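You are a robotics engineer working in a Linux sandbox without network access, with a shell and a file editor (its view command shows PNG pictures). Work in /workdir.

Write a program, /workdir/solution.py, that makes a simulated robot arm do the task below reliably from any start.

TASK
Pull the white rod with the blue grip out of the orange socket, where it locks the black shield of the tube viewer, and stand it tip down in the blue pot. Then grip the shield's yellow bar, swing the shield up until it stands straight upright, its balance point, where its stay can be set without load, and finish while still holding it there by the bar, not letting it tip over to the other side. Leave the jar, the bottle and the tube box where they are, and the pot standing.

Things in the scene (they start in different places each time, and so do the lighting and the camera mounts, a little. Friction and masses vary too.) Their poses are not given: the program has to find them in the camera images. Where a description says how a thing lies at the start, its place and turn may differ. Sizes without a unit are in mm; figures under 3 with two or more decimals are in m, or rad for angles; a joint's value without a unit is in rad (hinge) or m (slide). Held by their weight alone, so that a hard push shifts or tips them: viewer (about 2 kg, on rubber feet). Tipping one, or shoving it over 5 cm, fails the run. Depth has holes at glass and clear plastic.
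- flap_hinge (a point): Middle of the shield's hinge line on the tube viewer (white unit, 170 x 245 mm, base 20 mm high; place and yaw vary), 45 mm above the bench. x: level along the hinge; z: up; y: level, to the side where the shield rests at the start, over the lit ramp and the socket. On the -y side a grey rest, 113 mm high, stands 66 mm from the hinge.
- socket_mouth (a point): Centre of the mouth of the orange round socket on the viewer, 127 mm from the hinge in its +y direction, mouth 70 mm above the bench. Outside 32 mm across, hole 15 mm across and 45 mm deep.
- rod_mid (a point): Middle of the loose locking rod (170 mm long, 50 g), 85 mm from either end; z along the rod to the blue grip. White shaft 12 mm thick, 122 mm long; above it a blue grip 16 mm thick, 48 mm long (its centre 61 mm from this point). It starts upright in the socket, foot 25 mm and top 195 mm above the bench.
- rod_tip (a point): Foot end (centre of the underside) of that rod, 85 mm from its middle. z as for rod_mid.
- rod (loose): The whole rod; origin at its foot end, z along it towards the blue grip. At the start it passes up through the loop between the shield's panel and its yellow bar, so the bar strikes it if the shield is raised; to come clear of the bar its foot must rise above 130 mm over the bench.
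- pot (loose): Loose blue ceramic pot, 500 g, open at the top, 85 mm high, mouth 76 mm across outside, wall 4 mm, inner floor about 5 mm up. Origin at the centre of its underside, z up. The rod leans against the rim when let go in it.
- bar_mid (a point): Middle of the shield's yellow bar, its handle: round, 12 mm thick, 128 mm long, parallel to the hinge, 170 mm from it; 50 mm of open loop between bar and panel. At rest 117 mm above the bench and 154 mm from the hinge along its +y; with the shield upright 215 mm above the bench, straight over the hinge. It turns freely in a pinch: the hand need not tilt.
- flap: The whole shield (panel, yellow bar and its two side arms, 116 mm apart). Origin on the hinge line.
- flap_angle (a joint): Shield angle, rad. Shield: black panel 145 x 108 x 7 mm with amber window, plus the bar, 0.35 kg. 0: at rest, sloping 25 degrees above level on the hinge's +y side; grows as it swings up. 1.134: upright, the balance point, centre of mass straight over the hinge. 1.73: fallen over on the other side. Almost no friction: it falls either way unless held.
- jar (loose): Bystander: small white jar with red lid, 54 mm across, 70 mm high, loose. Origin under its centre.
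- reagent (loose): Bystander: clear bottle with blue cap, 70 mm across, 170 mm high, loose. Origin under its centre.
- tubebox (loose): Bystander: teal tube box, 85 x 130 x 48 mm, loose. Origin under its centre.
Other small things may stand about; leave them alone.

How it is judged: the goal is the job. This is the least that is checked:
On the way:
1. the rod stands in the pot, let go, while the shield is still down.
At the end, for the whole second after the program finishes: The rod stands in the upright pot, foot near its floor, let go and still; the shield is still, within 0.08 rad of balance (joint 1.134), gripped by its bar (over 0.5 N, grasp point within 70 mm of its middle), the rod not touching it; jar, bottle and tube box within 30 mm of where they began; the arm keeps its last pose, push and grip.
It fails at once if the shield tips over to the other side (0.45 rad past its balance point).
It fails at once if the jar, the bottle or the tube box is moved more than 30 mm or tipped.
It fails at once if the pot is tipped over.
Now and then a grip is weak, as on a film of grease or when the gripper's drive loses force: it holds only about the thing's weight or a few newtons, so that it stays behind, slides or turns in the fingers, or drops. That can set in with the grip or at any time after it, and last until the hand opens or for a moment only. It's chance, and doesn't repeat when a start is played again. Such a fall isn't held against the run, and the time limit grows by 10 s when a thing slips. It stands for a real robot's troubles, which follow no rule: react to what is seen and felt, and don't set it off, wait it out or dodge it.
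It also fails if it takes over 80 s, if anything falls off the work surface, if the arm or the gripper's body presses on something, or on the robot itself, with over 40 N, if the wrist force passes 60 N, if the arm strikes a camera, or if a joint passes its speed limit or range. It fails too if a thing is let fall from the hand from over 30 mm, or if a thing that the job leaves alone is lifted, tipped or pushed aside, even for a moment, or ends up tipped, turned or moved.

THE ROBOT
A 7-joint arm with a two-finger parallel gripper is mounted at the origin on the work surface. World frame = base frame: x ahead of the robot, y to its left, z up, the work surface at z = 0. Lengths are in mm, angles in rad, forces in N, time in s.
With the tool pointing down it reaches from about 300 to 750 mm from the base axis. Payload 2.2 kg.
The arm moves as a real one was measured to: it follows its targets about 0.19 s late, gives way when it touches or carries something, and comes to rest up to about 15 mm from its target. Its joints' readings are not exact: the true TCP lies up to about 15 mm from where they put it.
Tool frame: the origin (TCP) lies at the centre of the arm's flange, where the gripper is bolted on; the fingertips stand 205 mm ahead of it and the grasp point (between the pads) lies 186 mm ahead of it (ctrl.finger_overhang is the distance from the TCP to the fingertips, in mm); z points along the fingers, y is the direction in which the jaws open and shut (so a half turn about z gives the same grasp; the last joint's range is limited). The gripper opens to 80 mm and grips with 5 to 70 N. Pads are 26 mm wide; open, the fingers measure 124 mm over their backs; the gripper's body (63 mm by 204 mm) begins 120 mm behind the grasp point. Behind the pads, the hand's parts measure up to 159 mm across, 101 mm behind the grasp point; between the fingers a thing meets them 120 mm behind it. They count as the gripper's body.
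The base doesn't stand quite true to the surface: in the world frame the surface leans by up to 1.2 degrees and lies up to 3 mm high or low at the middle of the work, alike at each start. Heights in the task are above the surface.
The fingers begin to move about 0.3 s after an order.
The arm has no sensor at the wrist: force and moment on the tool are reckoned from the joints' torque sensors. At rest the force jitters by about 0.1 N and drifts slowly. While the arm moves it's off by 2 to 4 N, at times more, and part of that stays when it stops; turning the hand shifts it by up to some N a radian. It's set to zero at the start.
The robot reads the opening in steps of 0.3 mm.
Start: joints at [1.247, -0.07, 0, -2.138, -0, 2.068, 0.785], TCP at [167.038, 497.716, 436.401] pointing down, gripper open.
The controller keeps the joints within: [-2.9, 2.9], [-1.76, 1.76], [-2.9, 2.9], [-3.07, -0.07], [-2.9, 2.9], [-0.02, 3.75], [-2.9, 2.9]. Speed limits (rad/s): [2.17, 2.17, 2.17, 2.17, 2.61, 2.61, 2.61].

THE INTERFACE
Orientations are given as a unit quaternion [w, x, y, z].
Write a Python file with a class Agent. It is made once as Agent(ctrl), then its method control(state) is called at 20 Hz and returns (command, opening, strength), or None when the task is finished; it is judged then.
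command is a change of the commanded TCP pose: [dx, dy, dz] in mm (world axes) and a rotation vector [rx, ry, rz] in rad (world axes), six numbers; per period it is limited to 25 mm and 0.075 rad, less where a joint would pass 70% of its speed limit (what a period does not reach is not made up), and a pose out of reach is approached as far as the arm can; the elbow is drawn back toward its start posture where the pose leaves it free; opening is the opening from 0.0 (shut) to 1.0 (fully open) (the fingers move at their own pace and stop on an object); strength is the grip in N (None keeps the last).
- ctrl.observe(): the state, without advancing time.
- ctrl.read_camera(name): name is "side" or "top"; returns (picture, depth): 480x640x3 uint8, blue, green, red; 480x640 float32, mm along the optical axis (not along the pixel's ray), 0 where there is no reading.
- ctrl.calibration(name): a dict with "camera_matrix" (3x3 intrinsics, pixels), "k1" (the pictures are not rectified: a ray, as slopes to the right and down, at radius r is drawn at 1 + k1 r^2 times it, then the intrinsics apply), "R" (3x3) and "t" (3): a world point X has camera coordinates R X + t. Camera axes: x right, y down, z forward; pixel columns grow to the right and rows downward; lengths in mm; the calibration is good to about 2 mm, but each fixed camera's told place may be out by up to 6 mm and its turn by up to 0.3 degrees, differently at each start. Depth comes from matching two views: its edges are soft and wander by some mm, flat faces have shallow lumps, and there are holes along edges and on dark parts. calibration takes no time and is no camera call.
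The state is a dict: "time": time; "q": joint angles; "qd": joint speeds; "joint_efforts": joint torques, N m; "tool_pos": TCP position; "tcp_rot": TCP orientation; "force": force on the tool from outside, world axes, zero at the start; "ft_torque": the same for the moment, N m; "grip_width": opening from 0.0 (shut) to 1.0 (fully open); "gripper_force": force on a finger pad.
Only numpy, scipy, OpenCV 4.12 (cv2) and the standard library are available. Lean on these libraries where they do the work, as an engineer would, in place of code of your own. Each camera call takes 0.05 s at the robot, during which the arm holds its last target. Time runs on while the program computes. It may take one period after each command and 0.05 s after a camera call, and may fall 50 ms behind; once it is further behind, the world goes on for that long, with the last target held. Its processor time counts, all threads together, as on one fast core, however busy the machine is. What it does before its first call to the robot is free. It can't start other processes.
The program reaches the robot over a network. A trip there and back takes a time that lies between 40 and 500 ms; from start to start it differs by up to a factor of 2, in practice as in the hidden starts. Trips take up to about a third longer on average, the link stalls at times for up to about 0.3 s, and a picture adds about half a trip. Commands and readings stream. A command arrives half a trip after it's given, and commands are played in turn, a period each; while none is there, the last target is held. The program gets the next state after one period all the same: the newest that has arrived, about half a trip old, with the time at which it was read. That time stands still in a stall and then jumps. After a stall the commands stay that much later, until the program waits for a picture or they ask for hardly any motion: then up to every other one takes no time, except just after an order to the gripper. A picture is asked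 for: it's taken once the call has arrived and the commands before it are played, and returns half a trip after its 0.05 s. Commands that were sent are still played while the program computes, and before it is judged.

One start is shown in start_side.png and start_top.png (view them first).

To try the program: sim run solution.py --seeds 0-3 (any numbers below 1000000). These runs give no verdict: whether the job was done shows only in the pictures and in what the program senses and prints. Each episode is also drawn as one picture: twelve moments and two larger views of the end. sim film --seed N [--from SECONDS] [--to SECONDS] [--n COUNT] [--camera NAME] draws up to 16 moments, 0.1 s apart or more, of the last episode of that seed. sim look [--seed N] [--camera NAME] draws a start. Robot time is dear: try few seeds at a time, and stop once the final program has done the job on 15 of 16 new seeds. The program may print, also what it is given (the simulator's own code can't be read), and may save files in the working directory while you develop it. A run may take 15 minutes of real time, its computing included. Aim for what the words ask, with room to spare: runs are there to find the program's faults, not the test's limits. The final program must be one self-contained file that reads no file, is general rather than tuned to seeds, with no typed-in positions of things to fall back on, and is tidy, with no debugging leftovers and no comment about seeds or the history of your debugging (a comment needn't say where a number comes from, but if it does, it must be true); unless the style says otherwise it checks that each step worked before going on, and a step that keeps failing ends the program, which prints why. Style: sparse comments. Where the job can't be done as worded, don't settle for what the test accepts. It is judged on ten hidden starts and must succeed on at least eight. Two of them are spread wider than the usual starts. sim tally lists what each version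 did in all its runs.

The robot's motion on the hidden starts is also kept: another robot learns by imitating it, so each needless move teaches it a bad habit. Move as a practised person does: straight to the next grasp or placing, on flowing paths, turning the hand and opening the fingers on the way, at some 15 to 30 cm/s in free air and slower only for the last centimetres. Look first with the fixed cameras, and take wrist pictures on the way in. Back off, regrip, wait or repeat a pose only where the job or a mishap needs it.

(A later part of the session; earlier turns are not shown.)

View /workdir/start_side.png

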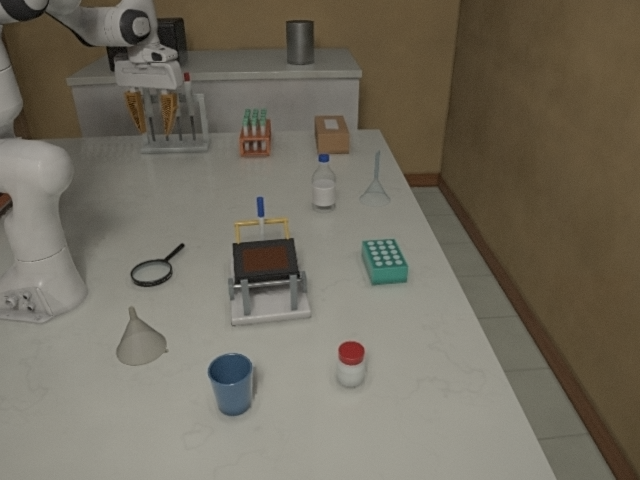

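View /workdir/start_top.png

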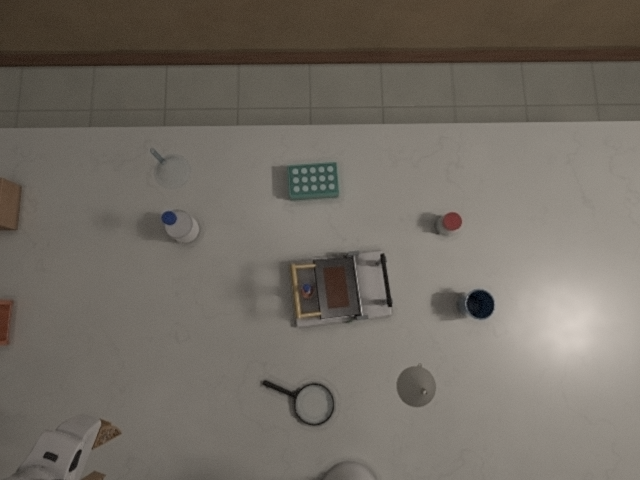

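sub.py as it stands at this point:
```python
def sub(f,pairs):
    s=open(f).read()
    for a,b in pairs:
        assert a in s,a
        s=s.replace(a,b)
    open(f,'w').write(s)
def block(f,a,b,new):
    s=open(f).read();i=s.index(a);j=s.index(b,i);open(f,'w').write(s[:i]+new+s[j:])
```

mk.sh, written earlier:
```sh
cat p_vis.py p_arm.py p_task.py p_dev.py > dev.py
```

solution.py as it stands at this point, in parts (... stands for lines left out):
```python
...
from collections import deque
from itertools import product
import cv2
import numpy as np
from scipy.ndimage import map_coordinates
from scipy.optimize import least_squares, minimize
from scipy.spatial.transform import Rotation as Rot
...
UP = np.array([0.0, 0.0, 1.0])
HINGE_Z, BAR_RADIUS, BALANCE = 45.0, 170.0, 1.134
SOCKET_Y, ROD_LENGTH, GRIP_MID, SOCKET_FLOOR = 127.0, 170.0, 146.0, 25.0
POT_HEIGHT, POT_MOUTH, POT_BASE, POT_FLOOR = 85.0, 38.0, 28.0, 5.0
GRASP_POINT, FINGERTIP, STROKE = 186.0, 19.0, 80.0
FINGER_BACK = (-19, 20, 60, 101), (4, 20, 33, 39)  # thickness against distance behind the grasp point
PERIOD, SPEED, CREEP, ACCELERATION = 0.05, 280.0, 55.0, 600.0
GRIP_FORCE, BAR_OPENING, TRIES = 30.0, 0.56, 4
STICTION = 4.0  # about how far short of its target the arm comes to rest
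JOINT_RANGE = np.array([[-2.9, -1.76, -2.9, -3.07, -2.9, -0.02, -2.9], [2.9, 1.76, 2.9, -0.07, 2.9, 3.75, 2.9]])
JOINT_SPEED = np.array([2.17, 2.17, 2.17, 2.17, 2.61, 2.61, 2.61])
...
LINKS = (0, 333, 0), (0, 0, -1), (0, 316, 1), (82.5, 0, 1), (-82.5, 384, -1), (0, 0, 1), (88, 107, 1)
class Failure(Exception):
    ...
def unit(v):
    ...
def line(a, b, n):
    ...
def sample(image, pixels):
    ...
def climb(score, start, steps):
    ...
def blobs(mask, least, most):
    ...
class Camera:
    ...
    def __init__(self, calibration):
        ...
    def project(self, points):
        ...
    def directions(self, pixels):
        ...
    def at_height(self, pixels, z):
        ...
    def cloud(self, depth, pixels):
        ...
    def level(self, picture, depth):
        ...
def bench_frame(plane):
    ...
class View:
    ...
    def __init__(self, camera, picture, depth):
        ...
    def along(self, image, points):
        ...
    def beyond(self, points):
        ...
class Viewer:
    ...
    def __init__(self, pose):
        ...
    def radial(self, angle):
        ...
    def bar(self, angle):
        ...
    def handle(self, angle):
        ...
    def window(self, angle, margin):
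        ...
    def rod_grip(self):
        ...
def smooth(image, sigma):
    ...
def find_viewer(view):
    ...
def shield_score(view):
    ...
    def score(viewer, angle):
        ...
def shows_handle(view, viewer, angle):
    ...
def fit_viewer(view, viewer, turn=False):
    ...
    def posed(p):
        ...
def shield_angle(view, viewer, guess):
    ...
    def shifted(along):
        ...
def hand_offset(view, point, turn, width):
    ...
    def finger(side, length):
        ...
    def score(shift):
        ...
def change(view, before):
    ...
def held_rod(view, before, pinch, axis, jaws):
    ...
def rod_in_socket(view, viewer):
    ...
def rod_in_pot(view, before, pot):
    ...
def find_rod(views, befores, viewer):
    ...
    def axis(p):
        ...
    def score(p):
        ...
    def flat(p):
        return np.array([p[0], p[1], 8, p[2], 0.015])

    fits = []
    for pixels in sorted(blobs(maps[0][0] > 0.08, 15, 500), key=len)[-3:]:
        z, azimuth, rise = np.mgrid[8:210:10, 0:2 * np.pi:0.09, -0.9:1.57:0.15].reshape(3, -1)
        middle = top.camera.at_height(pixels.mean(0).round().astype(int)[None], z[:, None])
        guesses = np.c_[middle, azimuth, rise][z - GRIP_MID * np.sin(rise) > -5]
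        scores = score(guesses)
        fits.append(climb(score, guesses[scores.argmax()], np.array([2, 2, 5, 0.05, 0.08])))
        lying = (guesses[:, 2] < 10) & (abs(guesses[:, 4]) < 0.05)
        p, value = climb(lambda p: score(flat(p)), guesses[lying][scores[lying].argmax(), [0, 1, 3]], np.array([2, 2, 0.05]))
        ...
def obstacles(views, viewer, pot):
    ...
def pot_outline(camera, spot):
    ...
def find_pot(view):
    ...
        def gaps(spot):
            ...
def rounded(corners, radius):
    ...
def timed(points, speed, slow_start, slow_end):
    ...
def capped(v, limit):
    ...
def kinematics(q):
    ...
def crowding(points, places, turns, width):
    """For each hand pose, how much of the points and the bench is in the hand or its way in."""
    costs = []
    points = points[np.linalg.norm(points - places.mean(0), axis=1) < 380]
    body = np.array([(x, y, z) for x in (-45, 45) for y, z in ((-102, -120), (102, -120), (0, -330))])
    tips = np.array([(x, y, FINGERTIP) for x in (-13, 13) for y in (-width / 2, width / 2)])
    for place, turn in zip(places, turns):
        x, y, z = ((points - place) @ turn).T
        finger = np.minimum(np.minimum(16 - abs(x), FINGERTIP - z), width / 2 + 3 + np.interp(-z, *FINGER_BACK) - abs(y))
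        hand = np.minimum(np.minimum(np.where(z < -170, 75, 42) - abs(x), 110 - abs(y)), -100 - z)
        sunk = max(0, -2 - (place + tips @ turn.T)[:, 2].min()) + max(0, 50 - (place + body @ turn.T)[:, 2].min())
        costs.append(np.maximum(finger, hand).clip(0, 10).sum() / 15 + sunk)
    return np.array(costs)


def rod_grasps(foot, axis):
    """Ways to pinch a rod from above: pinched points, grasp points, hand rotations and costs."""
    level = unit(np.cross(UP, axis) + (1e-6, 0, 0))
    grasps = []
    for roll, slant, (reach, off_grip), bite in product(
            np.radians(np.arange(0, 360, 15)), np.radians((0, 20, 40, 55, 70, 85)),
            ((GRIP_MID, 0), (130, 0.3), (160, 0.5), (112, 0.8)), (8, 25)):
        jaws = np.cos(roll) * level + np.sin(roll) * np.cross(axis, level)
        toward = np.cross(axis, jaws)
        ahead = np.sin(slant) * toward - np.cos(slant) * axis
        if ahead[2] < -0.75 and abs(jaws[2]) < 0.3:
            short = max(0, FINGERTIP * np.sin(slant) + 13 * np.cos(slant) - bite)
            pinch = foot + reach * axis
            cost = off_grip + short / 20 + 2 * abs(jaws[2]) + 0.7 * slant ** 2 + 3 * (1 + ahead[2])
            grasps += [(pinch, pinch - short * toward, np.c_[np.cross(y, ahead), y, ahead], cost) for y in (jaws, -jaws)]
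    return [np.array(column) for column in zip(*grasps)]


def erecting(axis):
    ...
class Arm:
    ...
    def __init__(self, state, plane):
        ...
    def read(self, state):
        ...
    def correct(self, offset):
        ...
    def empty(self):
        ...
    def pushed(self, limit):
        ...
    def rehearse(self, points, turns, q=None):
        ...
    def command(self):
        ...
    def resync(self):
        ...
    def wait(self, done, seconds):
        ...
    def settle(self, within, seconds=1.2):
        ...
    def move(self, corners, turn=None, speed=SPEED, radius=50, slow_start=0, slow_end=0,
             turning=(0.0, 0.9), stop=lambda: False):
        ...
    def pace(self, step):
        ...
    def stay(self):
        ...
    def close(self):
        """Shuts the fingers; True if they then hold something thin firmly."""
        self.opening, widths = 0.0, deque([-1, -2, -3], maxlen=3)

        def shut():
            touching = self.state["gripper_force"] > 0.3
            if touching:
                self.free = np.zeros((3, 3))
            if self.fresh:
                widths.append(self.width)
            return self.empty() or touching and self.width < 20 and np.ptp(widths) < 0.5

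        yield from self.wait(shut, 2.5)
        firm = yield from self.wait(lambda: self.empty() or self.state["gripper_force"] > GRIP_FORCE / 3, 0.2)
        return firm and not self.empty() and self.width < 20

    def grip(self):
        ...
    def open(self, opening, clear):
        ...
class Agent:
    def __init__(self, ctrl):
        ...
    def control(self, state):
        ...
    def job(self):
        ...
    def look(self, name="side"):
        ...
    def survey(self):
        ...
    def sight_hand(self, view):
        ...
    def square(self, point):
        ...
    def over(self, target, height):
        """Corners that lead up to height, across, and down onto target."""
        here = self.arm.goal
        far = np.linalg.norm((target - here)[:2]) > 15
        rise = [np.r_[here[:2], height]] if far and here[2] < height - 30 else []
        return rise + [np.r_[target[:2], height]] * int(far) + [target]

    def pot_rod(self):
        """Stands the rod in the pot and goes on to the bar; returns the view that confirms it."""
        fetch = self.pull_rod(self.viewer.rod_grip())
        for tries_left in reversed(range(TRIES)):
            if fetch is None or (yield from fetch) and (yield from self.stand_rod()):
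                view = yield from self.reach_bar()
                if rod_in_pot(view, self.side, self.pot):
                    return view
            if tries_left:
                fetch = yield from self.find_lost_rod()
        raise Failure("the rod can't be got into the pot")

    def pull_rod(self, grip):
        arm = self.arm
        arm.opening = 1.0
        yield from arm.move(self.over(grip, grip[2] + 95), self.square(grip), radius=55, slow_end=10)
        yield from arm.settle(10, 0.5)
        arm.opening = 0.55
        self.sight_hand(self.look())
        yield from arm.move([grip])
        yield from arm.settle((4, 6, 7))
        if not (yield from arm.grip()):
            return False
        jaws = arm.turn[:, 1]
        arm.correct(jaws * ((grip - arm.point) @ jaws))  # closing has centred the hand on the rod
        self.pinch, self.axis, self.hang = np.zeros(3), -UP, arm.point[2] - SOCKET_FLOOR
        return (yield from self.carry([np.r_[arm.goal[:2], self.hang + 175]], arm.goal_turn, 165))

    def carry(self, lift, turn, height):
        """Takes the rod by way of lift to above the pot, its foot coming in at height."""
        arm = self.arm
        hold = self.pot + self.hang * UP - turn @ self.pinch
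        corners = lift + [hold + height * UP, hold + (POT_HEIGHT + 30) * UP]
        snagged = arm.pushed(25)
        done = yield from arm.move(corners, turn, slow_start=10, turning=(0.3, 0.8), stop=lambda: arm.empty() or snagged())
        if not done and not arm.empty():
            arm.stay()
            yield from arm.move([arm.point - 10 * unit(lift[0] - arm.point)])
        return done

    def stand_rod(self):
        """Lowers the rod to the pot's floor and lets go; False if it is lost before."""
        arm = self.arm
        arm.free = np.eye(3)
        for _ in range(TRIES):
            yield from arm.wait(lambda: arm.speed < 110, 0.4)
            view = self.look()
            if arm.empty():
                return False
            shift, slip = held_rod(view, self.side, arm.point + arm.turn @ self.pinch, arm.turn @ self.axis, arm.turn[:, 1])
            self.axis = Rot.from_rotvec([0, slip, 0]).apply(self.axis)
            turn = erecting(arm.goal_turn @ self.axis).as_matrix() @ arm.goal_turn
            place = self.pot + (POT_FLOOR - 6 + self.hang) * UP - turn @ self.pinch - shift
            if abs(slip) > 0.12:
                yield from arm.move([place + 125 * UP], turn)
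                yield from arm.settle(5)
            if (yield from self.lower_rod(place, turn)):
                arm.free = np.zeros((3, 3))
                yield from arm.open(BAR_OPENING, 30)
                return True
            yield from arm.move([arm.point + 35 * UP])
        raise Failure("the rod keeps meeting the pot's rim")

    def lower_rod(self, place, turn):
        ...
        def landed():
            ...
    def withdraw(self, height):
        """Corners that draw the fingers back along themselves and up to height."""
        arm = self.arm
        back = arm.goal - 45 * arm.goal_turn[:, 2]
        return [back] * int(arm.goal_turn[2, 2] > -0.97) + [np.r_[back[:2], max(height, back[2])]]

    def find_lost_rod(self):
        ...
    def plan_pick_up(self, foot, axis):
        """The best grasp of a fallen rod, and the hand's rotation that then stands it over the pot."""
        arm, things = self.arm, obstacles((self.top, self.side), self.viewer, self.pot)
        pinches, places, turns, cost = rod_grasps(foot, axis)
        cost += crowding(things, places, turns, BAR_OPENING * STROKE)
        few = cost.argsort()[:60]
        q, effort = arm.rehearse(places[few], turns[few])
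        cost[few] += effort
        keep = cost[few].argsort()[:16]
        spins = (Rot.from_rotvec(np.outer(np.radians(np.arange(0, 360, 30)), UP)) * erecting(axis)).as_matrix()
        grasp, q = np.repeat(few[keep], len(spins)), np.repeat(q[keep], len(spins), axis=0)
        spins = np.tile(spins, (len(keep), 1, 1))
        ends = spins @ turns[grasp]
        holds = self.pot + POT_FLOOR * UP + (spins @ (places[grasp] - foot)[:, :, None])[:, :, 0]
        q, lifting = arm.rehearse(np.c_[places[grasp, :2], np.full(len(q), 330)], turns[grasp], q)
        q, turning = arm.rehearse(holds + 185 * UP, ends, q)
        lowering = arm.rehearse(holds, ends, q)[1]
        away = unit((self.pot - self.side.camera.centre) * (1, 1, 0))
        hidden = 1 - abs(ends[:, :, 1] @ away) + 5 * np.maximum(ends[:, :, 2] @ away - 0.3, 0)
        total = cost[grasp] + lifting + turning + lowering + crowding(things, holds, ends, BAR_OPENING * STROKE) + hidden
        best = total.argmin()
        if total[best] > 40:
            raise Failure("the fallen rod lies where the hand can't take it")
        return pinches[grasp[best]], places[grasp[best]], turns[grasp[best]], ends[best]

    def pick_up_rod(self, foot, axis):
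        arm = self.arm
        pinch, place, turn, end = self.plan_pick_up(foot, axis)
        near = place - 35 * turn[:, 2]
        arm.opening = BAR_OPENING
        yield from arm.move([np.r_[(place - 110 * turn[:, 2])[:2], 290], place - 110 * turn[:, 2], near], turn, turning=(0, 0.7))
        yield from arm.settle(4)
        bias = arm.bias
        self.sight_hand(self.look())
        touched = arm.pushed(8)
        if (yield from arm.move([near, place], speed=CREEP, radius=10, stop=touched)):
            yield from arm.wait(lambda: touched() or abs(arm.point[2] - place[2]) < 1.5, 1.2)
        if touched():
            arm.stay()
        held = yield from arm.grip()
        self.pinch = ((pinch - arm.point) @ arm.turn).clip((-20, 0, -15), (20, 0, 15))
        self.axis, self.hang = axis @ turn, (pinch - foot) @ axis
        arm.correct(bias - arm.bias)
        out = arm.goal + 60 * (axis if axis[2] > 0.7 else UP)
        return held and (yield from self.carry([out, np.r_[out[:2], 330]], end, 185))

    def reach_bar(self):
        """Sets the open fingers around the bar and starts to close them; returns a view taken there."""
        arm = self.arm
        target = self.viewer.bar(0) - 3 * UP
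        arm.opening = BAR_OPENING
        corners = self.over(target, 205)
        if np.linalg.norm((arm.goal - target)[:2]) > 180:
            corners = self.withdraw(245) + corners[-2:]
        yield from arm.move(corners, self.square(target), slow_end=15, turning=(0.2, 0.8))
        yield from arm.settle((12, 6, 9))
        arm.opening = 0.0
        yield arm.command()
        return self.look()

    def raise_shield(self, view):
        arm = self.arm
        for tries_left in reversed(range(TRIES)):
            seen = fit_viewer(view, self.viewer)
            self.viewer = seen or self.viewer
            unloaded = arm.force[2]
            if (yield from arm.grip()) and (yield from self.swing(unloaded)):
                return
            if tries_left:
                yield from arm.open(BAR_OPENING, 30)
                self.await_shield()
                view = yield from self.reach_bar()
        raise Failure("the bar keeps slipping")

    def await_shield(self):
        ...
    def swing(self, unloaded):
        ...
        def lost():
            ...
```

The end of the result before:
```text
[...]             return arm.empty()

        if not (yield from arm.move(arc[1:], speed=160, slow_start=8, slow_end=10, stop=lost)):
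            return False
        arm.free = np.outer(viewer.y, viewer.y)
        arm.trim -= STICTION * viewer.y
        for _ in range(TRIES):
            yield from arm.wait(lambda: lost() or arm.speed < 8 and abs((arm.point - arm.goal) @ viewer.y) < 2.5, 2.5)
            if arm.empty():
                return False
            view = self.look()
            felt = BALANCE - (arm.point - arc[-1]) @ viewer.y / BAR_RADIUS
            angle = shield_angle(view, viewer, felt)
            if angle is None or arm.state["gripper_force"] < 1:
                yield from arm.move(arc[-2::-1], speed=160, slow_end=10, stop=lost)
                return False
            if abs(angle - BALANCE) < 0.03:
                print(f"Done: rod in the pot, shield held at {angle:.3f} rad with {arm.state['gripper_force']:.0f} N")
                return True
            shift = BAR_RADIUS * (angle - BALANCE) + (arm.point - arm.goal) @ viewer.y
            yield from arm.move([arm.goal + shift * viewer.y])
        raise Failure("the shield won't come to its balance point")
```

```bash
cd /workdir; python3 - <<'E'
from sub import *
sub('p_arm.py',[('''            touching = self.state["gripper_force"] > 0.3
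            if touching:
''','''            if self.state["gripper_force"] > 0.3:
'''),("self.empty() or touching and self.width","self.empty() or self.width"),("GRIP_FORCE / 3, 0.2)","GRIP_FORCE / 3, 0.4)"),
("        finger = np.minimum(np.minimum(16 - abs(x), FINGERTIP - z), width / 2 + 3 + np.interp(-z, *FINGER_BACK) - abs(y))",
"        back = width / 2 + 3 + np.interp(-z, *FINGER_BACK)\n        finger = np.minimum(np.minimum(16 - abs(x), FINGERTIP - z), back - abs(y))"),
("            grasps += [(pinch, pinch - short * toward, np.c_[np.cross(y, ahead), y, ahead], cost) for y in (jaws, -jaws)]",
"            for y in (jaws, -jaws):\n                grasps.append((pinch, pinch - short * toward, np.c_[np.cross(y, ahead), y, ahead], cost))"),
])
sub('p_vis.py',[("        p, value = climb(lambda p: score(flat(p)), guesses[lying][scores[lying].argmax(), [0, 1, 3]], np.array([2, 2, 0.05]))",
"        start = guesses[lying][scores[lying].argmax(), [0, 1, 3]]\n        p, value = climb(lambda p: score(flat(p)), start, np.array([2, 2, 0.05]))")])
sub('p_task.py',[
("        done = yield from arm.move(corners, turn, slow_start=10, turning=(0.3, 0.8), stop=lambda: arm.empty() or snagged())",
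"        done = yield from arm.move(corners, turn, slow_start=10, turning=(0.3, 0.8),\n                                   stop=lambda: arm.empty() or snagged())"),
("            shift, slip = held_rod(view, self.side, arm.point + arm.turn @ self.pinch, arm.turn @ self.axis, arm.turn[:, 1])",
"            pinch = arm.point + arm.turn @ self.pinch\n            shift, slip = held_rod(view, self.side, pinch, arm.turn @ self.axis, arm.turn[:, 1])"),
("        total = cost[grasp] + lifting + turning + lowering + crowding(things, holds, ends, BAR_OPENING * STROKE) + hidden",
"        total = cost[grasp] + lifting + turning + lowering + hidden + crowding(things, holds, ends, width)"),
("        cost += crowding(things, places, turns, BAR_OPENING * STROKE)","        width = BAR_OPENING * STROKE\n        cost += crowding(things, places, turns, width)"),
("        near = place - 35 * turn[:, 2]\n","        far, near = place - 110 * turn[:, 2], place - 35 * turn[:, 2]\n"),
("[np.r_[(place - 110 * turn[:, 2])[:2], 290], place - 110 * turn[:, 2], near]","[np.r_[far[:2], 290], far, near]"),
("    def reach_bar(self):","    def reach_bar(self, from_pot):"),
('''        corners = self.over(target, 205)
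        if np.linalg.norm((arm.goal - target)[:2]) > 180:
            corners = self.withdraw(245) + corners[-2:]
''','''        corners = self.withdraw(245) + [np.r_[target[:2], 205], target] if from_pot else self.over(target, 205)
'''),
("                view = yield from self.reach_bar()\n                LOG","                view = yield from self.reach_bar(from_pot=True)\n                LOG"),
("self.reach_bar()","self.reach_bar(from_pot=False)"),
("        self.pinch, self.axis, self.hang = np.zeros(3), -UP,","        # The pinched point and the rod's axis in the hand's frame, and the foot's distance from the pinch.\n        self.pinch, self.axis, self.hang = np.zeros(3), -UP,"),
('''        rise = [np.r_[here[:2], height]] if far and here[2] < height - 30 else []
        return rise + [np.r_[target[:2], height]] * int(far) + [target]''','''        rise = [np.r_[here[:2], height]] if here[2] < height - 30 else []
        return rise + [np.r_[target[:2], height], target]'''),
("        far = np.linalg.norm((target - here)[:2]) > 15\n","        if np.linalg.norm((target - here)[:2]) < 15:\n            return [target]\n"),
('''        return [back] * int(arm.goal_turn[2, 2] > -0.97) + [np.r_[back[:2], max(height, back[2])]]''','''        above = np.r_[back[:2], max(height, back[2])]
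        return [back, above] if arm.goal_turn[2, 2] > -0.97 else [above]'''),
])
E
sh mk.sh; wc -l solution.py; awk 'length>120{print FNR}' solution.py; sed -n '1,/^class Agent/p' solution.py | head -c 29000
```

```text
966 solution.py
"""Stands the locking rod in the pot, then swings the shield upright and holds it there.

Lengths are in mm, in a frame levelled to the bench.
"""
from collections import deque
from itertools import product

import cv2
import numpy as np
from scipy.ndimage import map_coordinates
from scipy.optimize import least_squares, minimize
from scipy.spatial.transform import Rotation as Rot

cv2.setNumThreads(1)

UP = np.array([0.0, 0.0, 1.0])
HINGE_Z, BAR_RADIUS, BALANCE = 45.0, 170.0, 1.134
SOCKET_Y, ROD_LENGTH, GRIP_MID, SOCKET_FLOOR = 127.0, 170.0, 146.0, 25.0
POT_HEIGHT, POT_MOUTH, POT_BASE, POT_FLOOR = 85.0, 38.0, 28.0, 5.0
GRASP_POINT, FINGERTIP, STROKE = 186.0, 19.0, 80.0
FINGER_BACK = (-19, 20, 60, 101), (4, 20, 33, 39)  # thickness against distance behind the grasp point
PERIOD, SPEED, CREEP, ACCELERATION = 0.05, 280.0, 55.0, 600.0
GRIP_FORCE, BAR_OPENING, TRIES = 30.0, 0.56, 4
STICTION = 4.0  # about how far short of its target the arm comes to rest
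JOINT_RANGE = np.array([[-2.9, -1.76, -2.9, -3.07, -2.9, -0.02, -2.9], [2.9, 1.76, 2.9, -0.07, 2.9, 3.75, 2.9]])
JOINT_SPEED = np.array([2.17, 2.17, 2.17, 2.17, 2.61, 2.61, 2.61])
# Modified Denavit-Hartenberg a, d, alpha (quarter turns); the last d reaches the flange.
LINKS = (0, 333, 0), (0, 0, -1), (0, 316, 1), (82.5, 0, 1), (-82.5, 384, -1), (0, 0, 1), (88, 107, 1)


class Failure(Exception):
    pass


def unit(v):
    return v / np.linalg.norm(v)


def line(a, b, n):
    return np.linspace(np.asarray(a, float), np.asarray(b, float), n)


def sample(image, pixels):
    return map_coordinates(image, [pixels[..., 1], pixels[..., 0]], order=1)


def climb(score, start, steps):
    """Local maximum of score near start."""
    simplex = np.vstack([np.zeros(len(steps)), np.eye(len(steps))])
    fit = minimize(lambda u: -score(start + u * steps), simplex[0], method="Nelder-Mead",
                   options=dict(initial_simplex=simplex, xatol=0.03, fatol=1.0))
    return start + fit.x * steps, -fit.fun


def blobs(mask, least, most):
    """Pixel lists (column, row) of the mask's regions within an area range."""
    count, labels, stats, _ = cv2.connectedComponentsWithStats(mask.astype(np.uint8))
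    for i in range(1, count):
        x, y, w, h, area = stats[i]
        if least <= area <= most:
            yield np.argwhere(labels[y:y + h, x:x + w] == i)[:, ::-1] + (x, y)


class Camera:
    """A fixed camera. After level() its frame has the bench at z = 0."""

    def __init__(self, calibration):
        self.K, self.k1 = np.array(calibration["camera_matrix"]), calibration["k1"]
        self.R = np.array(calibration["R"])
        self.centre = -self.R.T @ calibration["t"]
        grid = np.dstack(np.meshgrid(np.arange(640.0), np.arange(480.0)))
        slopes = cv2.undistortPoints(grid.reshape(-1, 1, 2), self.K, np.array([self.k1, 0, 0, 0]))
        self.rays = np.dstack([slopes.reshape(480, 640, 2), np.ones((480, 640))])
        self.white = np.ones(3, np.float32)

    def project(self, points):
        c = (points - self.centre) @ self.R.T
        s = c[..., :2] / c[..., 2:]
        s = s * (1 + self.k1 * (s * s).sum(-1, keepdims=True))
        return s * self.K.diagonal()[:2] + self.K[:2, 2]

    def directions(self, pixels):
        return self.rays[pixels[..., 1], pixels[..., 0]] @ self.R

    def at_height(self, pixels, z):
        d = self.directions(pixels)
        return self.centre + d * (z - self.centre[2]) / d[..., 2:]

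    def cloud(self, depth, pixels):
        d = depth[pixels[..., 1], pixels[..., 0]]
        return (self.centre + self.directions(pixels) * d[..., None])[d > 0]

    def level(self, picture, depth):
        """Fits the bench plane and takes the white point from it; returns the plane."""
        pixels = np.argwhere(depth[::5, ::5] > 0)[:, ::-1] * 5
        p = self.cloud(depth, pixels)
        near = (abs(p[:, 2]) < 30) & (p[:, 0] > 150) & (np.hypot(p[:, 0], p[:, 1]) < 850)
        p, pixels = p[near], pixels[near]
        for _ in range(5):
            a = np.c_[p[:, :2], np.ones(len(p))]
            plane = np.linalg.lstsq(a, p[:, 2], rcond=None)[0]
            off = p[:, 2] - a @ plane
            keep = abs(off) < 2.5 * off.std()
            p, pixels = p[keep], pixels[keep]
        self.white = np.median(picture[pixels[:, 1], pixels[:, 0]], axis=0).astype(np.float32)
        turn, origin = bench_frame(plane)
        self.R, self.centre = self.R @ turn.T, turn @ (self.centre - origin)
        return plane


def bench_frame(plane):
    """Rotation and origin that take base coordinates to those of the plane z = ax + by + c."""
    normal = unit(np.array([-plane[0], -plane[1], 1.0]))
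    return Rot.from_rotvec(np.cross(normal, UP)).as_matrix(), plane[2] * UP


class View:
    """One picture, split into maps of how yellow, blue and orange each pixel is."""

    def __init__(self, camera, picture, depth):
        self.camera, self.depth = camera, depth
        b, g, r = cv2.split(cv2.GaussianBlur(picture, (0, 0), 0.7).astype(np.float32) / camera.white)
        self.light = (b + g + r) / 3
        scale = 1 / (self.light + 0.1)
        self.yellow = np.maximum(g - b - 0.8 * abs(r - g), 0)
        self.amber = r - (g + b) / 2
        self.blue = np.maximum(np.minimum(b - r, 3 * (b - g)), 0) * scale
        self.orange = (np.minimum((r - b) / 2, r - g) * scale).clip(0.03, 0.22)

    def along(self, image, points):
        return sample(image, self.camera.project(points))

    def beyond(self, points):
        """How far behind each point the depth reading lies; nan where there is none."""
        pixels = self.camera.project(points).round().astype(int).clip(0, (639, 479))
        depth = self.depth[pixels[..., 1], pixels[..., 0]]
        return np.where(depth > 0, depth - (points - self.camera.centre) @ self.camera.R[2], np.nan)


class Viewer:
    """Pose of the tube viewer: the spot under the hinge's middle, and its yaw."""

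    def __init__(self, pose):
        self.pose = np.array(pose, float)
        c, s = np.cos(pose[2]), np.sin(pose[2])
        self.x, self.y = np.array([c, s, 0]), np.array([-s, c, 0])
        self.foot = np.array([pose[0], pose[1], 0.0])
        self.hinge = self.foot + HINGE_Z * UP

    def radial(self, angle):
        return np.sin(BALANCE - angle) * self.y + np.cos(BALANCE - angle) * UP

    def bar(self, angle):
        return self.hinge + BAR_RADIUS * self.radial(angle)

    def handle(self, angle):
        """Points along the yellow bar and its two arms."""
        mid, arm = self.bar(angle), -self.radial(angle)
        across = np.r_[np.linspace(-58, -18, 14), np.linspace(18, 58, 14), [58] * 8, [-58] * 8]
        down = np.r_[np.zeros(28), np.tile(np.linspace(10, 45, 8), 2)]
        return mid + np.outer(across, self.x) + np.outer(down, arm)

    def window(self, angle, margin):
        """Points around the amber window's upper face, margin outside its edge."""
        w, h = 50 + margin, 30 + margin
        a, b = np.linspace(-45, 45, 16), np.linspace(-25, 25, 8)
        across = np.r_[a, a, 0 * b + w, 0 * b - w]
        out = 60 + np.r_[0 * a + h, 0 * a - h, b, b]
        face = self.hinge + 4 * self.radial(angle + np.pi / 2)
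        return face + np.outer(across, self.x) + np.outer(out, self.radial(angle))

    def rod_grip(self):
        return self.foot + SOCKET_Y * self.y + (SOCKET_FLOOR + GRIP_MID) * UP


def smooth(image, sigma):
    return cv2.GaussianBlur(image, (0, 0), sigma)


def find_viewer(view):
    yellow = smooth(view.yellow, 1.2)
    score = lambda pose: view.along(yellow, Viewer(pose).handle(0)).mean()
    guesses = []
    for pixels in blobs(yellow > 0.05, 80, 2500):
        mid = view.camera.at_height(pixels, Viewer((0, 0, 0)).bar(0)[2]).mean(0)
        for yaw in np.arange(-np.pi, np.pi, 0.15):
            offset = Viewer((0, 0, yaw)).handle(0).mean(0)
            guesses.append(np.r_[(mid - offset)[:2], yaw])
    for guess in sorted(guesses, key=score, reverse=True)[:4]:
        viewer = fit_viewer(view, Viewer(guess), turn=True)
        if viewer and view.along(view.blue, viewer.rod_grip() + line(-20 * UP, 20 * UP, 5)).max() > 0.08:
            return viewer
    return None


def shield_score(view):
    """A function that rates how well a viewer pose and shield angle match the picture."""
    yellow, amber = smooth(view.yellow, 1.2), smooth(view.amber, 0.8)

    def score(viewer, angle):
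        edge = view.along(amber, viewer.window(angle, -2)) - view.along(amber, viewer.window(angle, 2))
        return view.along(yellow, viewer.handle(angle)).mean() + 2 * edge.mean()

    return score


def shows_handle(view, viewer, angle):
    return np.mean(view.along(view.yellow, viewer.handle(angle)) > 0.04) > 0.6


def fit_viewer(view, viewer, turn=False):
    """Refines the place, and with turn the yaw, of a viewer whose shield is down."""
    score = shield_score(view)

    def posed(p):
        yaw = p[2] if turn else viewer.pose[2]
        return Viewer(np.r_[p[:2] - Viewer((0, 0, yaw)).bar(0)[:2], yaw])

    start = np.r_[viewer.bar(0)[:2], viewer.pose[2]]
    nearby = [start + (x, y, 0) for x in range(-18, 19, 6) for y in range(-24, 25, 8)]
    start, count = max(nearby, key=lambda p: score(posed(p), 0)), 3 if turn else 2
    best = posed(climb(lambda p: score(posed(p), 0), start[:count], np.array([3, 3, 0.04])[:count])[0])
    return best if shows_handle(view, best, 0) else None


def shield_angle(view, viewer, guess):
    """The shield's angle as seen, searched near guess; None if its handle isn't there."""
    score = shield_score(view)

    def shifted(along):
        return Viewer(viewer.pose + along * viewer.x)

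    start = max(guess + np.arange(-0.24, 0.25, 0.02), key=lambda a: score(viewer, a))
    (angle, along), _ = climb(lambda p: score(shifted(p[1]), p[0]) - 1e-3 * p[1] ** 2,
                              np.array([start, 0]), np.array([0.02, 1]))
    return angle if shows_handle(view, shifted(along), angle) else None


def hand_offset(view, point, turn, width):
    """Where the orange fingers are seen, less where the joints put them; None if unseen."""
    camera = view.camera

    def finger(side, length):
        tip_to_root = [FINGERTIP, -20, length]
        faces = [(x, side * (width / 2 + k * np.interp(-z, *FINGER_BACK)), z)
                 for z in tip_to_root for x in (-13, 13) for k in (0, 1)]
        pixels = camera.project(point + np.array(faces) @ turn.T)
        return cv2.convexHull(pixels.astype(np.float32))[:, 0]

    whole = [finger(side, -100) for side in (1, -1)]
    edges, normals = [], []
    for side in (1, -1):
        hull = finger(side, -45)
        for a, b in zip(hull, np.roll(hull, -1, axis=0)):
            normal = unit(np.array([b[1] - a[1], a[0] - b[0]]) + 1e-9)
            for p in line(a, b, int(np.linalg.norm(b - a)) + 2)[1:-1]:
                if all(cv2.pointPolygonTest(h, tuple(p + 1.5 * normal), False) < 0 for h in whole):
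                    edges.append(p)
                    normals.append(normal)
    edges, normals = np.array(edges), np.array(normals)
    weights = 1 + 2 * normals[:, 1] ** 2
    distance = (point - camera.centre) @ camera.R[2]
    behind = cv2.erode((view.depth > distance + 150).astype(np.uint8), np.ones((3, 3), np.uint8))
    orange = view.orange * (1 - behind)

    def score(shift):
        p = edges + shift[..., None, :]
        step = sample(orange, p - 1.2 * normals) - sample(orange, p + 1.2 * normals)
        return step @ weights / weights.sum()

    shifts = np.mgrid[-11:12, -11:12].reshape(2, -1).T.astype(float)
    shift, contrast = climb(score, shifts[score(shifts).argmax()], np.array([0.5, 0.5]))
    if contrast < 0.035:
        return None
    offset = shift * distance / camera.K.diagonal()[:2] @ camera.R[:2]
    facing = (camera.centre - point) @ turn[:, 1]
    if abs(facing) > 0.6 * distance:
        back = [(x, np.sign(facing) * (width / 2 + np.interp(-z, *FINGER_BACK)), z)
                for z in range(-50, -5, 3) for x in (-4, 0, 4)]
        beyond = view.beyond(point + offset + np.array(back) @ turn.T)
        if np.mean(abs(beyond) < 35) > 0.5:
            offset += (point - camera.centre) / distance * np.median(beyond[abs(beyond) < 35])
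    return offset


def change(view, before):
    """How surely, 0 to 1, each pixel shows something thin that wasn't there before."""
    nearer = (before.depth > 0) * ((before.depth - view.depth - 5) / 12).clip(0, 1)
    shade = ((view.light - before.light).clip(-1, 1) * 127 + 127).astype(np.uint8)
    tone = cv2.absdiff(shade, cv2.medianBlur(shade, 25)).astype(np.float32) / 20
    return 0.5 * smooth(nearer, 2) + 0.5 * smooth(tone.clip(0, 1), 1.2)


def held_rod(view, before, pinch, axis, jaws):
    """The held rod's sideways shift, and its turn in the fingers, from where it should be."""
    sideways = unit(np.cross(pinch - view.camera.centre, UP))
    shifts, leans = (g.ravel() for g in np.mgrid[-24:25:1.5, -0.6:0.61:0.015])
    axes = Rot.from_rotvec(np.outer(leans, jaws)).apply(axis)
    shafts = (pinch + np.outer(shifts, sideways))[:, None] - axes[:, None] * np.linspace(35, 125, 16)[:, None]
    fresh = change(view, before)
    beside = view.along(fresh, shafts + 22 * sideways) + view.along(fresh, shafts - 22 * sideways)
    scores = (view.along(fresh, shafts) - beside / 2).mean(1) - 0.3 * leans ** 2
    best = scores.argmax()
    if scores[best] < 0.3:
        return np.zeros(3), 0.0
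    return shifts[best] * sideways, leans[best]


def rod_in_socket(view, viewer):
    """Middle of the blue grip if the rod stands in the socket, else None."""
    sideways = unit(np.cross(viewer.rod_grip() - view.camera.centre, UP))
    grips = viewer.rod_grip() + line(-12 * sideways, 12 * sideways, 17)
    blue = view.along(view.blue, grips[:, None] + line(-18 * UP, 18 * UP, 5))
    best = blue.mean(1).argmax()
    return grips[best] if blue[best].min() > 0.15 else None


def rod_in_pot(view, before, pot):
    """Whether the shaft and its blue grip are seen rising from the pot, at any lean it allows."""
    leans = np.mgrid[-0.6:0.61:0.04, -0.6:0.61:0.04, 0:1].reshape(3, -1).T
    leans = leans[np.linalg.norm(leans, axis=1) < 0.62]
    axes = leans + np.outer(np.sqrt(1 - (leans ** 2).sum(1)), UP)
    feet = pot + POT_FLOOR * UP - 35 * leans + np.array([(0, 0, 0), (10, 0, 0), (-10, 0, 0)])[:, None]
    rods = feet[:, :, None] + axes[:, None] * np.linspace(85, 162, 12)[:, None]
    there = (view.along(change(view, before), rods) > 0.3) & ~(view.beyond(rods) > 60)
    blue = view.along(view.blue, rods[:, :, -4:]).min(-1) > 0.12
    return bool(np.any(blue & (there.mean(-1) > 0.8)))


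def find_rod(views, befores, viewer):
    """Foot and axis of a fallen rod, from the top and side views; None if it isn't seen."""
    maps = []
    for view, before in zip(views, befores):
        old = before.blue.copy()
        ends = before.camera.project(viewer.rod_grip() + np.outer((-24, 24), UP)).round().astype(int)
        cv2.line(old, *ends.tolist(), 0, 14)
        blue = smooth(np.maximum(view.blue - cv2.dilate(old, np.ones((3, 3))), 0), 1)
        maps.append((blue, change(view, before)))
    top = views[0]
    on_grip, on_shaft, past_foot = (np.linspace(*s)[:, None] for s in ((-21, 21, 7), (-140, -34, 12), (-175, -160, 3)))

    def axis(p):
        azimuth, rise = p[..., 3], p[..., 4]
        return np.stack([np.cos(azimuth) * np.cos(rise), np.sin(azimuth) * np.cos(rise), np.sin(rise)], -1)

    def score(p):
        grip, shaft, past = (p[..., None, :3] + axis(p)[..., None, :] * s for s in (on_grip, on_shaft, past_foot))
        total = 0
        for view, before, (blue, fresh) in zip(views, befores, maps):
            shown = np.where(before.beyond(shaft) < -30, 0.5, view.along(fresh, shaft))
            total += 2 * view.along(blue, grip).mean(-1) + shown.mean(-1) - 0.4 * view.along(fresh, past).mean(-1)
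        rod = np.concatenate([grip, shaft], -2)
        total -= 1.5 * np.nan_to_num(np.minimum(abs(top.beyond(rod) + 4) / 40, 1), nan=0.3).mean(-1)
        return total - 0.1 * np.maximum(6 - rod[..., 2].min(-1), 0)

    def flat(p):
        return np.array([p[0], p[1], 8, p[2], 0.015])

    fits = []
    for pixels in sorted(blobs(maps[0][0] > 0.08, 15, 500), key=len)[-3:]:
        z, azimuth, rise = np.mgrid[8:210:10, 0:2 * np.pi:0.09, -0.9:1.57:0.15].reshape(3, -1)
        middle = top.camera.at_height(pixels.mean(0).round().astype(int)[None], z[:, None])
        guesses = np.c_[middle, azimuth, rise][z - GRIP_MID * np.sin(rise) > -5]
        scores = score(guesses)
        fits.append(climb(score, guesses[scores.argmax()], np.array([2, 2, 5, 0.05, 0.08])))
        lying = (guesses[:, 2] < 10) & (abs(guesses[:, 4]) < 0.05)
        start = guesses[lying][scores[lying].argmax(), [0, 1, 3]]
        p, value = climb(lambda p: score(flat(p)), start, np.array([2, 2, 0.05]))
        fits.append((flat(p), value + 0.3))  # flat on the bench is the likeliest way to lie
    p, value = max(fits, key=lambda fit: fit[1], default=(None, 0))
    return (p[:3] - GRIP_MID * axis(p), axis(p)) if value > 0.5 else None


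def obstacles(views, viewer, pot):
    """Points on what stands on the bench, the rod left out; clear things count as tall."""
    points = [view.camera.cloud(view.depth, np.argwhere(view.depth[::2, ::2] > 0)[:, ::-1] * 2) for view in views]
    top = views[0]
    holes = cv2.morphologyEx((top.depth == 0).astype(np.uint8), cv2.MORPH_OPEN, np.ones((7, 7)))
    clear = np.argwhere(holes[::3, ::3])[:, ::-1] * 3
    spot = top.camera.at_height(clear, 70)
    clear = clear[(np.linalg.norm(spot - viewer.bar(0) / 2 - viewer.hinge / 2, axis=1) > 90)
                  & (np.linalg.norm((spot - pot)[:, :2], axis=1) > 50)]
    points = np.vstack(points + [top.camera.at_height(clear, z) for z in range(20, 171, 25)])
    rod = np.linalg.norm((points - viewer.rod_grip())[:, :2], axis=1) < np.where(points[:, 2] > 130, 60, 20)
    points = points[(points[:, 2] > 14) & (points[:, 2] < 200) & ~(rod & (points[:, 2] > 75))]
    return np.unique((points / 6).round(), axis=0) * 6


def pot_outline(camera, spot):
    a = np.linspace(0, 2 * np.pi, 24, endpoint=False)
    ring = np.c_[np.cos(a), np.sin(a), 0 * a]
    points = np.r_[spot, 0] + np.vstack([POT_BASE * ring, POT_MOUTH * ring + POT_HEIGHT * UP])
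    return cv2.convexHull(camera.project(points).astype(np.float32))


def find_pot(view):
    """Spot of the blue region whose outline best matches the pot's; None if none does."""
    best, least = None, 3.0
    for pixels in blobs(view.blue > 0.1, 400, 8000):
        level = np.percentile(view.blue[pixels[:, 1], pixels[:, 0]], 40)
        mask = np.zeros(view.blue.shape, np.uint8)
        mask[pixels[:, 1], pixels[:, 0]] = view.blue[pixels[:, 1], pixels[:, 0]] > level / 2
        contour = max(cv2.findContours(mask, cv2.RETR_EXTERNAL, cv2.CHAIN_APPROX_NONE)[0], key=len)
        edge = contour[::3, 0].astype(float).tolist()

        def gaps(spot):
            hull = pot_outline(view.camera, spot)
            return np.array([cv2.pointPolygonTest(hull, p, True) for p in edge])

        start = view.camera.at_height(pixels, POT_HEIGHT / 2).mean(0)[:2]
        fit = least_squares(lambda d: gaps(start + d - 100), [100, 100], loss="cauchy", diff_step=0.005, max_nfev=12)
        misfit = np.median(abs(fit.fun))
        if misfit < least:
            best, least = np.r_[start + fit.x - 100, 0], misfit
    return best


def rounded(corners, radius):
    """Dense points along a polyline whose corners are rounded."""
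    corners = [c for i, c in enumerate(corners) if i == 0 or np.linalg.norm(c - corners[i - 1]) > 1e-3]
    points = [corners[0]]
    t = np.linspace(0, 1, 16)[:, None]
    for i in range(1, len(corners) - 1):
        back, ahead = points[-1] - corners[i], corners[i + 1] - corners[i]
        share = 0.95 if i == len(corners) - 2 else 0.5
        a = unit(back) * min(radius, 0.95 * np.linalg.norm(back))
        b = unit(ahead) * min(radius, share * np.linalg.norm(ahead))
        points.extend(corners[i] + (1 - t) ** 2 * a + t ** 2 * b)
    return np.array(points + [corners[-1]])


def timed(points, speed, slow_start, slow_end):
    """One point a period along a path, and the share of the way that each has come."""
    way = np.r_[0, np.cumsum(np.linalg.norm(np.diff(points, axis=0), axis=1))]
    if way[-1] < 0.2:
        return points[-1:], np.ones(1)
    s, ds = np.linspace(0, way[-1], max(int(way[-1] / 2), 8), retstep=True)
    p = np.column_stack([np.interp(s, way, c) for c in points.T])
    bend = np.linalg.norm(np.gradient(np.gradient(p, ds, axis=0), ds, axis=0), axis=1)
    v = np.minimum(speed, np.sqrt(1.5 * ACCELERATION / (bend + 1e-9)))
    v[(s < slow_start) | (s > way[-1] - slow_end)] = min(CREEP, speed)
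    v[[0, -1]] = 0
    v = np.sqrt((v ** 2 + 2 * ACCELERATION * abs(s[:, None] - s)).min(1))
    t = np.r_[0, np.cumsum(2 * ds / (v[1:] + v[:-1]))]
    at = np.interp(np.linspace(0, t[-1], int(t[-1] / PERIOD) + 2)[1:], t, s)
    return np.column_stack([np.interp(at, s, c) for c in p.T]), at / way[-1]


def capped(v, limit):
    return v * min(1.0, limit / (np.linalg.norm(v) + 1e-12))


def kinematics(q):
    """Flange positions, hand rotations and Jacobians (m, rad) for rows of joint angles."""
    turn, at, axes, origins = np.tile(np.eye(3), (len(q), 1, 1)), np.zeros((len(q), 3)), [], []
    for (a, d, alpha), angle in zip(LINKS, (q - (0, 0, 0, 0, 0, 0, np.pi / 4)).T):
        turn = turn @ Rot.from_rotvec([alpha * np.pi / 2, 0, 0]).as_matrix()
        at = at + a * turn[:, :, 0] + d * turn[:, :, 2]
        turn = turn @ Rot.from_rotvec(np.outer(angle, UP)).as_matrix()
        axes.append(turn[:, :, 2])
        origins.append(at)
    axes, origins = np.stack(axes, 1), np.stack(origins, 1)
    jacobian = np.concatenate([np.cross(axes, at[:, None] - origins) / 1000, axes], 2)
    return at, turn, jacobian.transpose(0, 2, 1)


def crowding(points, places, turns, width):
    """For each hand pose, how much of the points and the bench is in the hand or its way in."""
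    costs = []
    points = points[np.linalg.norm(points - places.mean(0), axis=1) < 380]
    body = np.array([(x, y, z) for x in (-45, 45) for y, z in ((-102, -120), (102, -120), (0, -330))])
    tips = np.array([(x, y, FINGERTIP) for x in (-13, 13) for y in (-width / 2, width / 2)])
    for place, turn in zip(places, turns):
        x, y, z = ((points - place) @ turn).T
        back = width / 2 + 3 + np.interp(-z, *FINGER_BACK)
        finger = np.minimum(np.minimum(16 - abs(x), FINGERTIP - z), back - abs(y))
        hand = np.minimum(np.minimum(np.where(z < -170, 75, 42) - abs(x), 110 - abs(y)), -100 - z)
        sunk = max(0, -2 - (place + tips @ turn.T)[:, 2].min()) + max(0, 50 - (place + body @ turn.T)[:, 2].min())
        costs.append(np.maximum(finger, hand).clip(0, 10).sum() / 15 + sunk)
    return np.array(costs)


def rod_grasps(foot, axis):
    """Ways to pinch a rod from above: pinched points, grasp points, hand rotations and costs."""
    level = unit(np.cross(UP, axis) + (1e-6, 0, 0))
    grasps = []
    for roll, slant, (reach, off_grip), bite in product(
            np.radians(np.arange(0, 360, 15)), np.radians((0, 20, 40, 55, 70, 85)),
            ((GRIP_MID, 0), (130, 0.3), (160, 0.5), (112, 0.8)), (8, 25)):
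        jaws = np.cos(roll) * level + np.sin(roll) * np.cross(axis, level)
        toward = np.cross(axis, jaws)
        ahead = np.sin(slant) * toward - np.cos(slant) * axis
        if ahead[2] < -0.75 and abs(jaws[2]) < 0.3:
            short = max(0, FINGERTIP * np.sin(slant) + 13 * np.cos(slant) - bite)
            pinch = foot + reach * axis
            cost = off_grip + short / 20 + 2 * abs(jaws[2]) + 0.7 * slant ** 2 + 3 * (1 + ahead[2])
            for y in (jaws, -jaws):
                grasps.append((pinch, pinch - short * toward, np.c_[np.cross(y, ahead), y, ahead], cost))
    return [np.array(column) for column in zip(*grasps)]


def erecting(axis):
    """The least rotation that stands axis upright."""
    return Rot.align_vectors([UP], [axis])[0]


class Arm:
    """Steers the grasp point in the bench frame. Its motions are generators of commands."""

    def __init__(self, state, plane):
        self.to_bench, self.origin = bench_frame(plane)
        self.bias = np.zeros(3)  # hand as seen, less hand as the joints tell
        self.trim = np.zeros(3)  # makes up for the arm's stopping short
        self.free = np.eye(3)  # projects onto the directions in which nothing holds the hand
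        self.opening = 1.0
        self.sent = np.array(state["tool_pos"]), Rot.from_quat(state["tcp_rot"], scalar_first=True)
        self.state, self.point, self.posture = state, None, np.array(state["q"])
        self.read(state)
        self.goal, self.goal_turn = self.point.copy(), self.turn.copy()
        self.trail = deque([self.goal] * 10, maxlen=10)

    def read(self, state):
        elapsed, last = state["time"] - self.state["time"], self.point
        self.state, self.fresh = state, elapsed > 0
        self.turn = self.to_bench @ Rot.from_quat(state["tcp_rot"], scalar_first=True).as_matrix()
        flange = self.to_bench @ (state["tool_pos"] - self.origin)
        self.point = flange + GRASP_POINT * self.turn[:, 2] + self.bias
        self.force = self.to_bench @ state["force"]
        self.width = STROKE * state["grip_width"]
        if last is None:
            self.speed = 0.0
        elif self.fresh:
            self.speed = np.linalg.norm(self.point - last) / elapsed

    def correct(self, offset):
        self.bias, self.point, self.goal = self.bias + offset, self.point + offset, self.goal + offset
        self.trail = deque((p + offset for p in self.trail), maxlen=10)

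    def empty(self):
        return self.width < 3

    def pushed(self, limit):
        """A test of whether the force has changed by more than limit from what it is now."""
        unloaded = self.force
        return lambda: np.linalg.norm(self.force - unloaded) > limit

    def rehearse(self, points, turns, q=None):
        """End joints and cost of straight moves to these poses; infinite where out of reach."""
        q = np.array(np.broadcast_to(self.state["q"] if q is None else q, (len(turns), 7)))
        first, (at, turn, _) = q.copy(), kinematics(q)
        start, start_turn = at + GRASP_POINT * turn[:, :, 2], Rot.from_matrix(turn)
        end = (points - self.bias) @ self.to_bench + self.origin
        twist = (Rot.from_matrix(self.to_bench.T @ turns) * start_turn.inv()).as_rotvec()
        margin = np.full(len(q), np.inf)
        for u in np.r_[np.linspace(0, 1, 21)[1:], 1, 1]:
            want = Rot.from_rotvec(u * twist) * start_turn
            flange = start + u * (end - start) - want.apply(GRASP_POINT * UP)
            at, turn, jacobian = kinematics(q)
            error = np.c_[(flange - at) / 1000, (want * Rot.from_matrix(turn).inv()).as_rotvec()]
            pull = 0.2 * (self.posture - q)
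            error_left = error[:, :, None] - jacobian @ pull[:, :, None]
            gram = jacobian @ jacobian.transpose(0, 2, 1) + 1e-5 * np.eye(6)
            step = pull + (jacobian.transpose(0, 2, 1) @ np.linalg.solve(gram, error_left))[:, :, 0]
            q += step.clip(-0.5, 0.5)
            slack = np.minimum(q - JOINT_RANGE[0], JOINT_RANGE[1] - q).min(1)
            margin = np.minimum.reduce([margin, slack, -0.35 - q[:, 3], 0.5 - abs(step).max(1)])
        cost = 0.25 * np.linalg.norm(q - first, axis=1) + 6 * np.maximum(0.3 - margin, 0)
        return q, np.where((margin > 0.05) & (np.linalg.norm(error, axis=1) < 0.01), cost, np.inf)

    def command(self):
        self.trim[:2] *= np.exp(-np.linalg.norm(self.goal - self.trail[-1]) / 150)
        self.trail.append(self.goal)
        if self.fresh:
            # Measured from the recent path, so that the arm's lag along it isn't taken for an error.
            recent = np.array(self.trail)
            path = np.linspace(recent[:-1], recent[1:], 6).reshape(-1, 3) - self.point
            error = path[np.linalg.norm(path, axis=1).argmin()]
            haste = np.linalg.norm(recent[-1] - recent[0]) / (9 * PERIOD)
            gain = 2.2 * np.exp(-max(haste, self.speed) / 120)
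            self.trim = capped(self.trim + gain * PERIOD * self.free @ capped(error, 8), 25)
            if haste < 1 and self.speed < 15 and np.trace(self.free) == 3:
                self.resync()
        flange = self.goal - self.bias + self.trim - GRASP_POINT * self.goal_turn[:, 2]
        step = capped(self.to_bench.T @ flange + self.origin - self.sent[0], 24)
        twist = capped((Rot.from_matrix(self.to_bench.T @ self.goal_turn) * self.sent[1].inv()).as_rotvec(), 0.07)
        self.sent = self.sent[0] + step, Rot.from_rotvec(twist) * self.sent[1]
        return np.r_[step, twist], self.opening, GRIP_FORCE

    def resync(self):
        """A gap at rest that friction can't explain is motion that the controller dropped."""
        gap = self.sent[0] - self.state["tool_pos"]
        twist = (self.sent[1] * Rot.from_q
```

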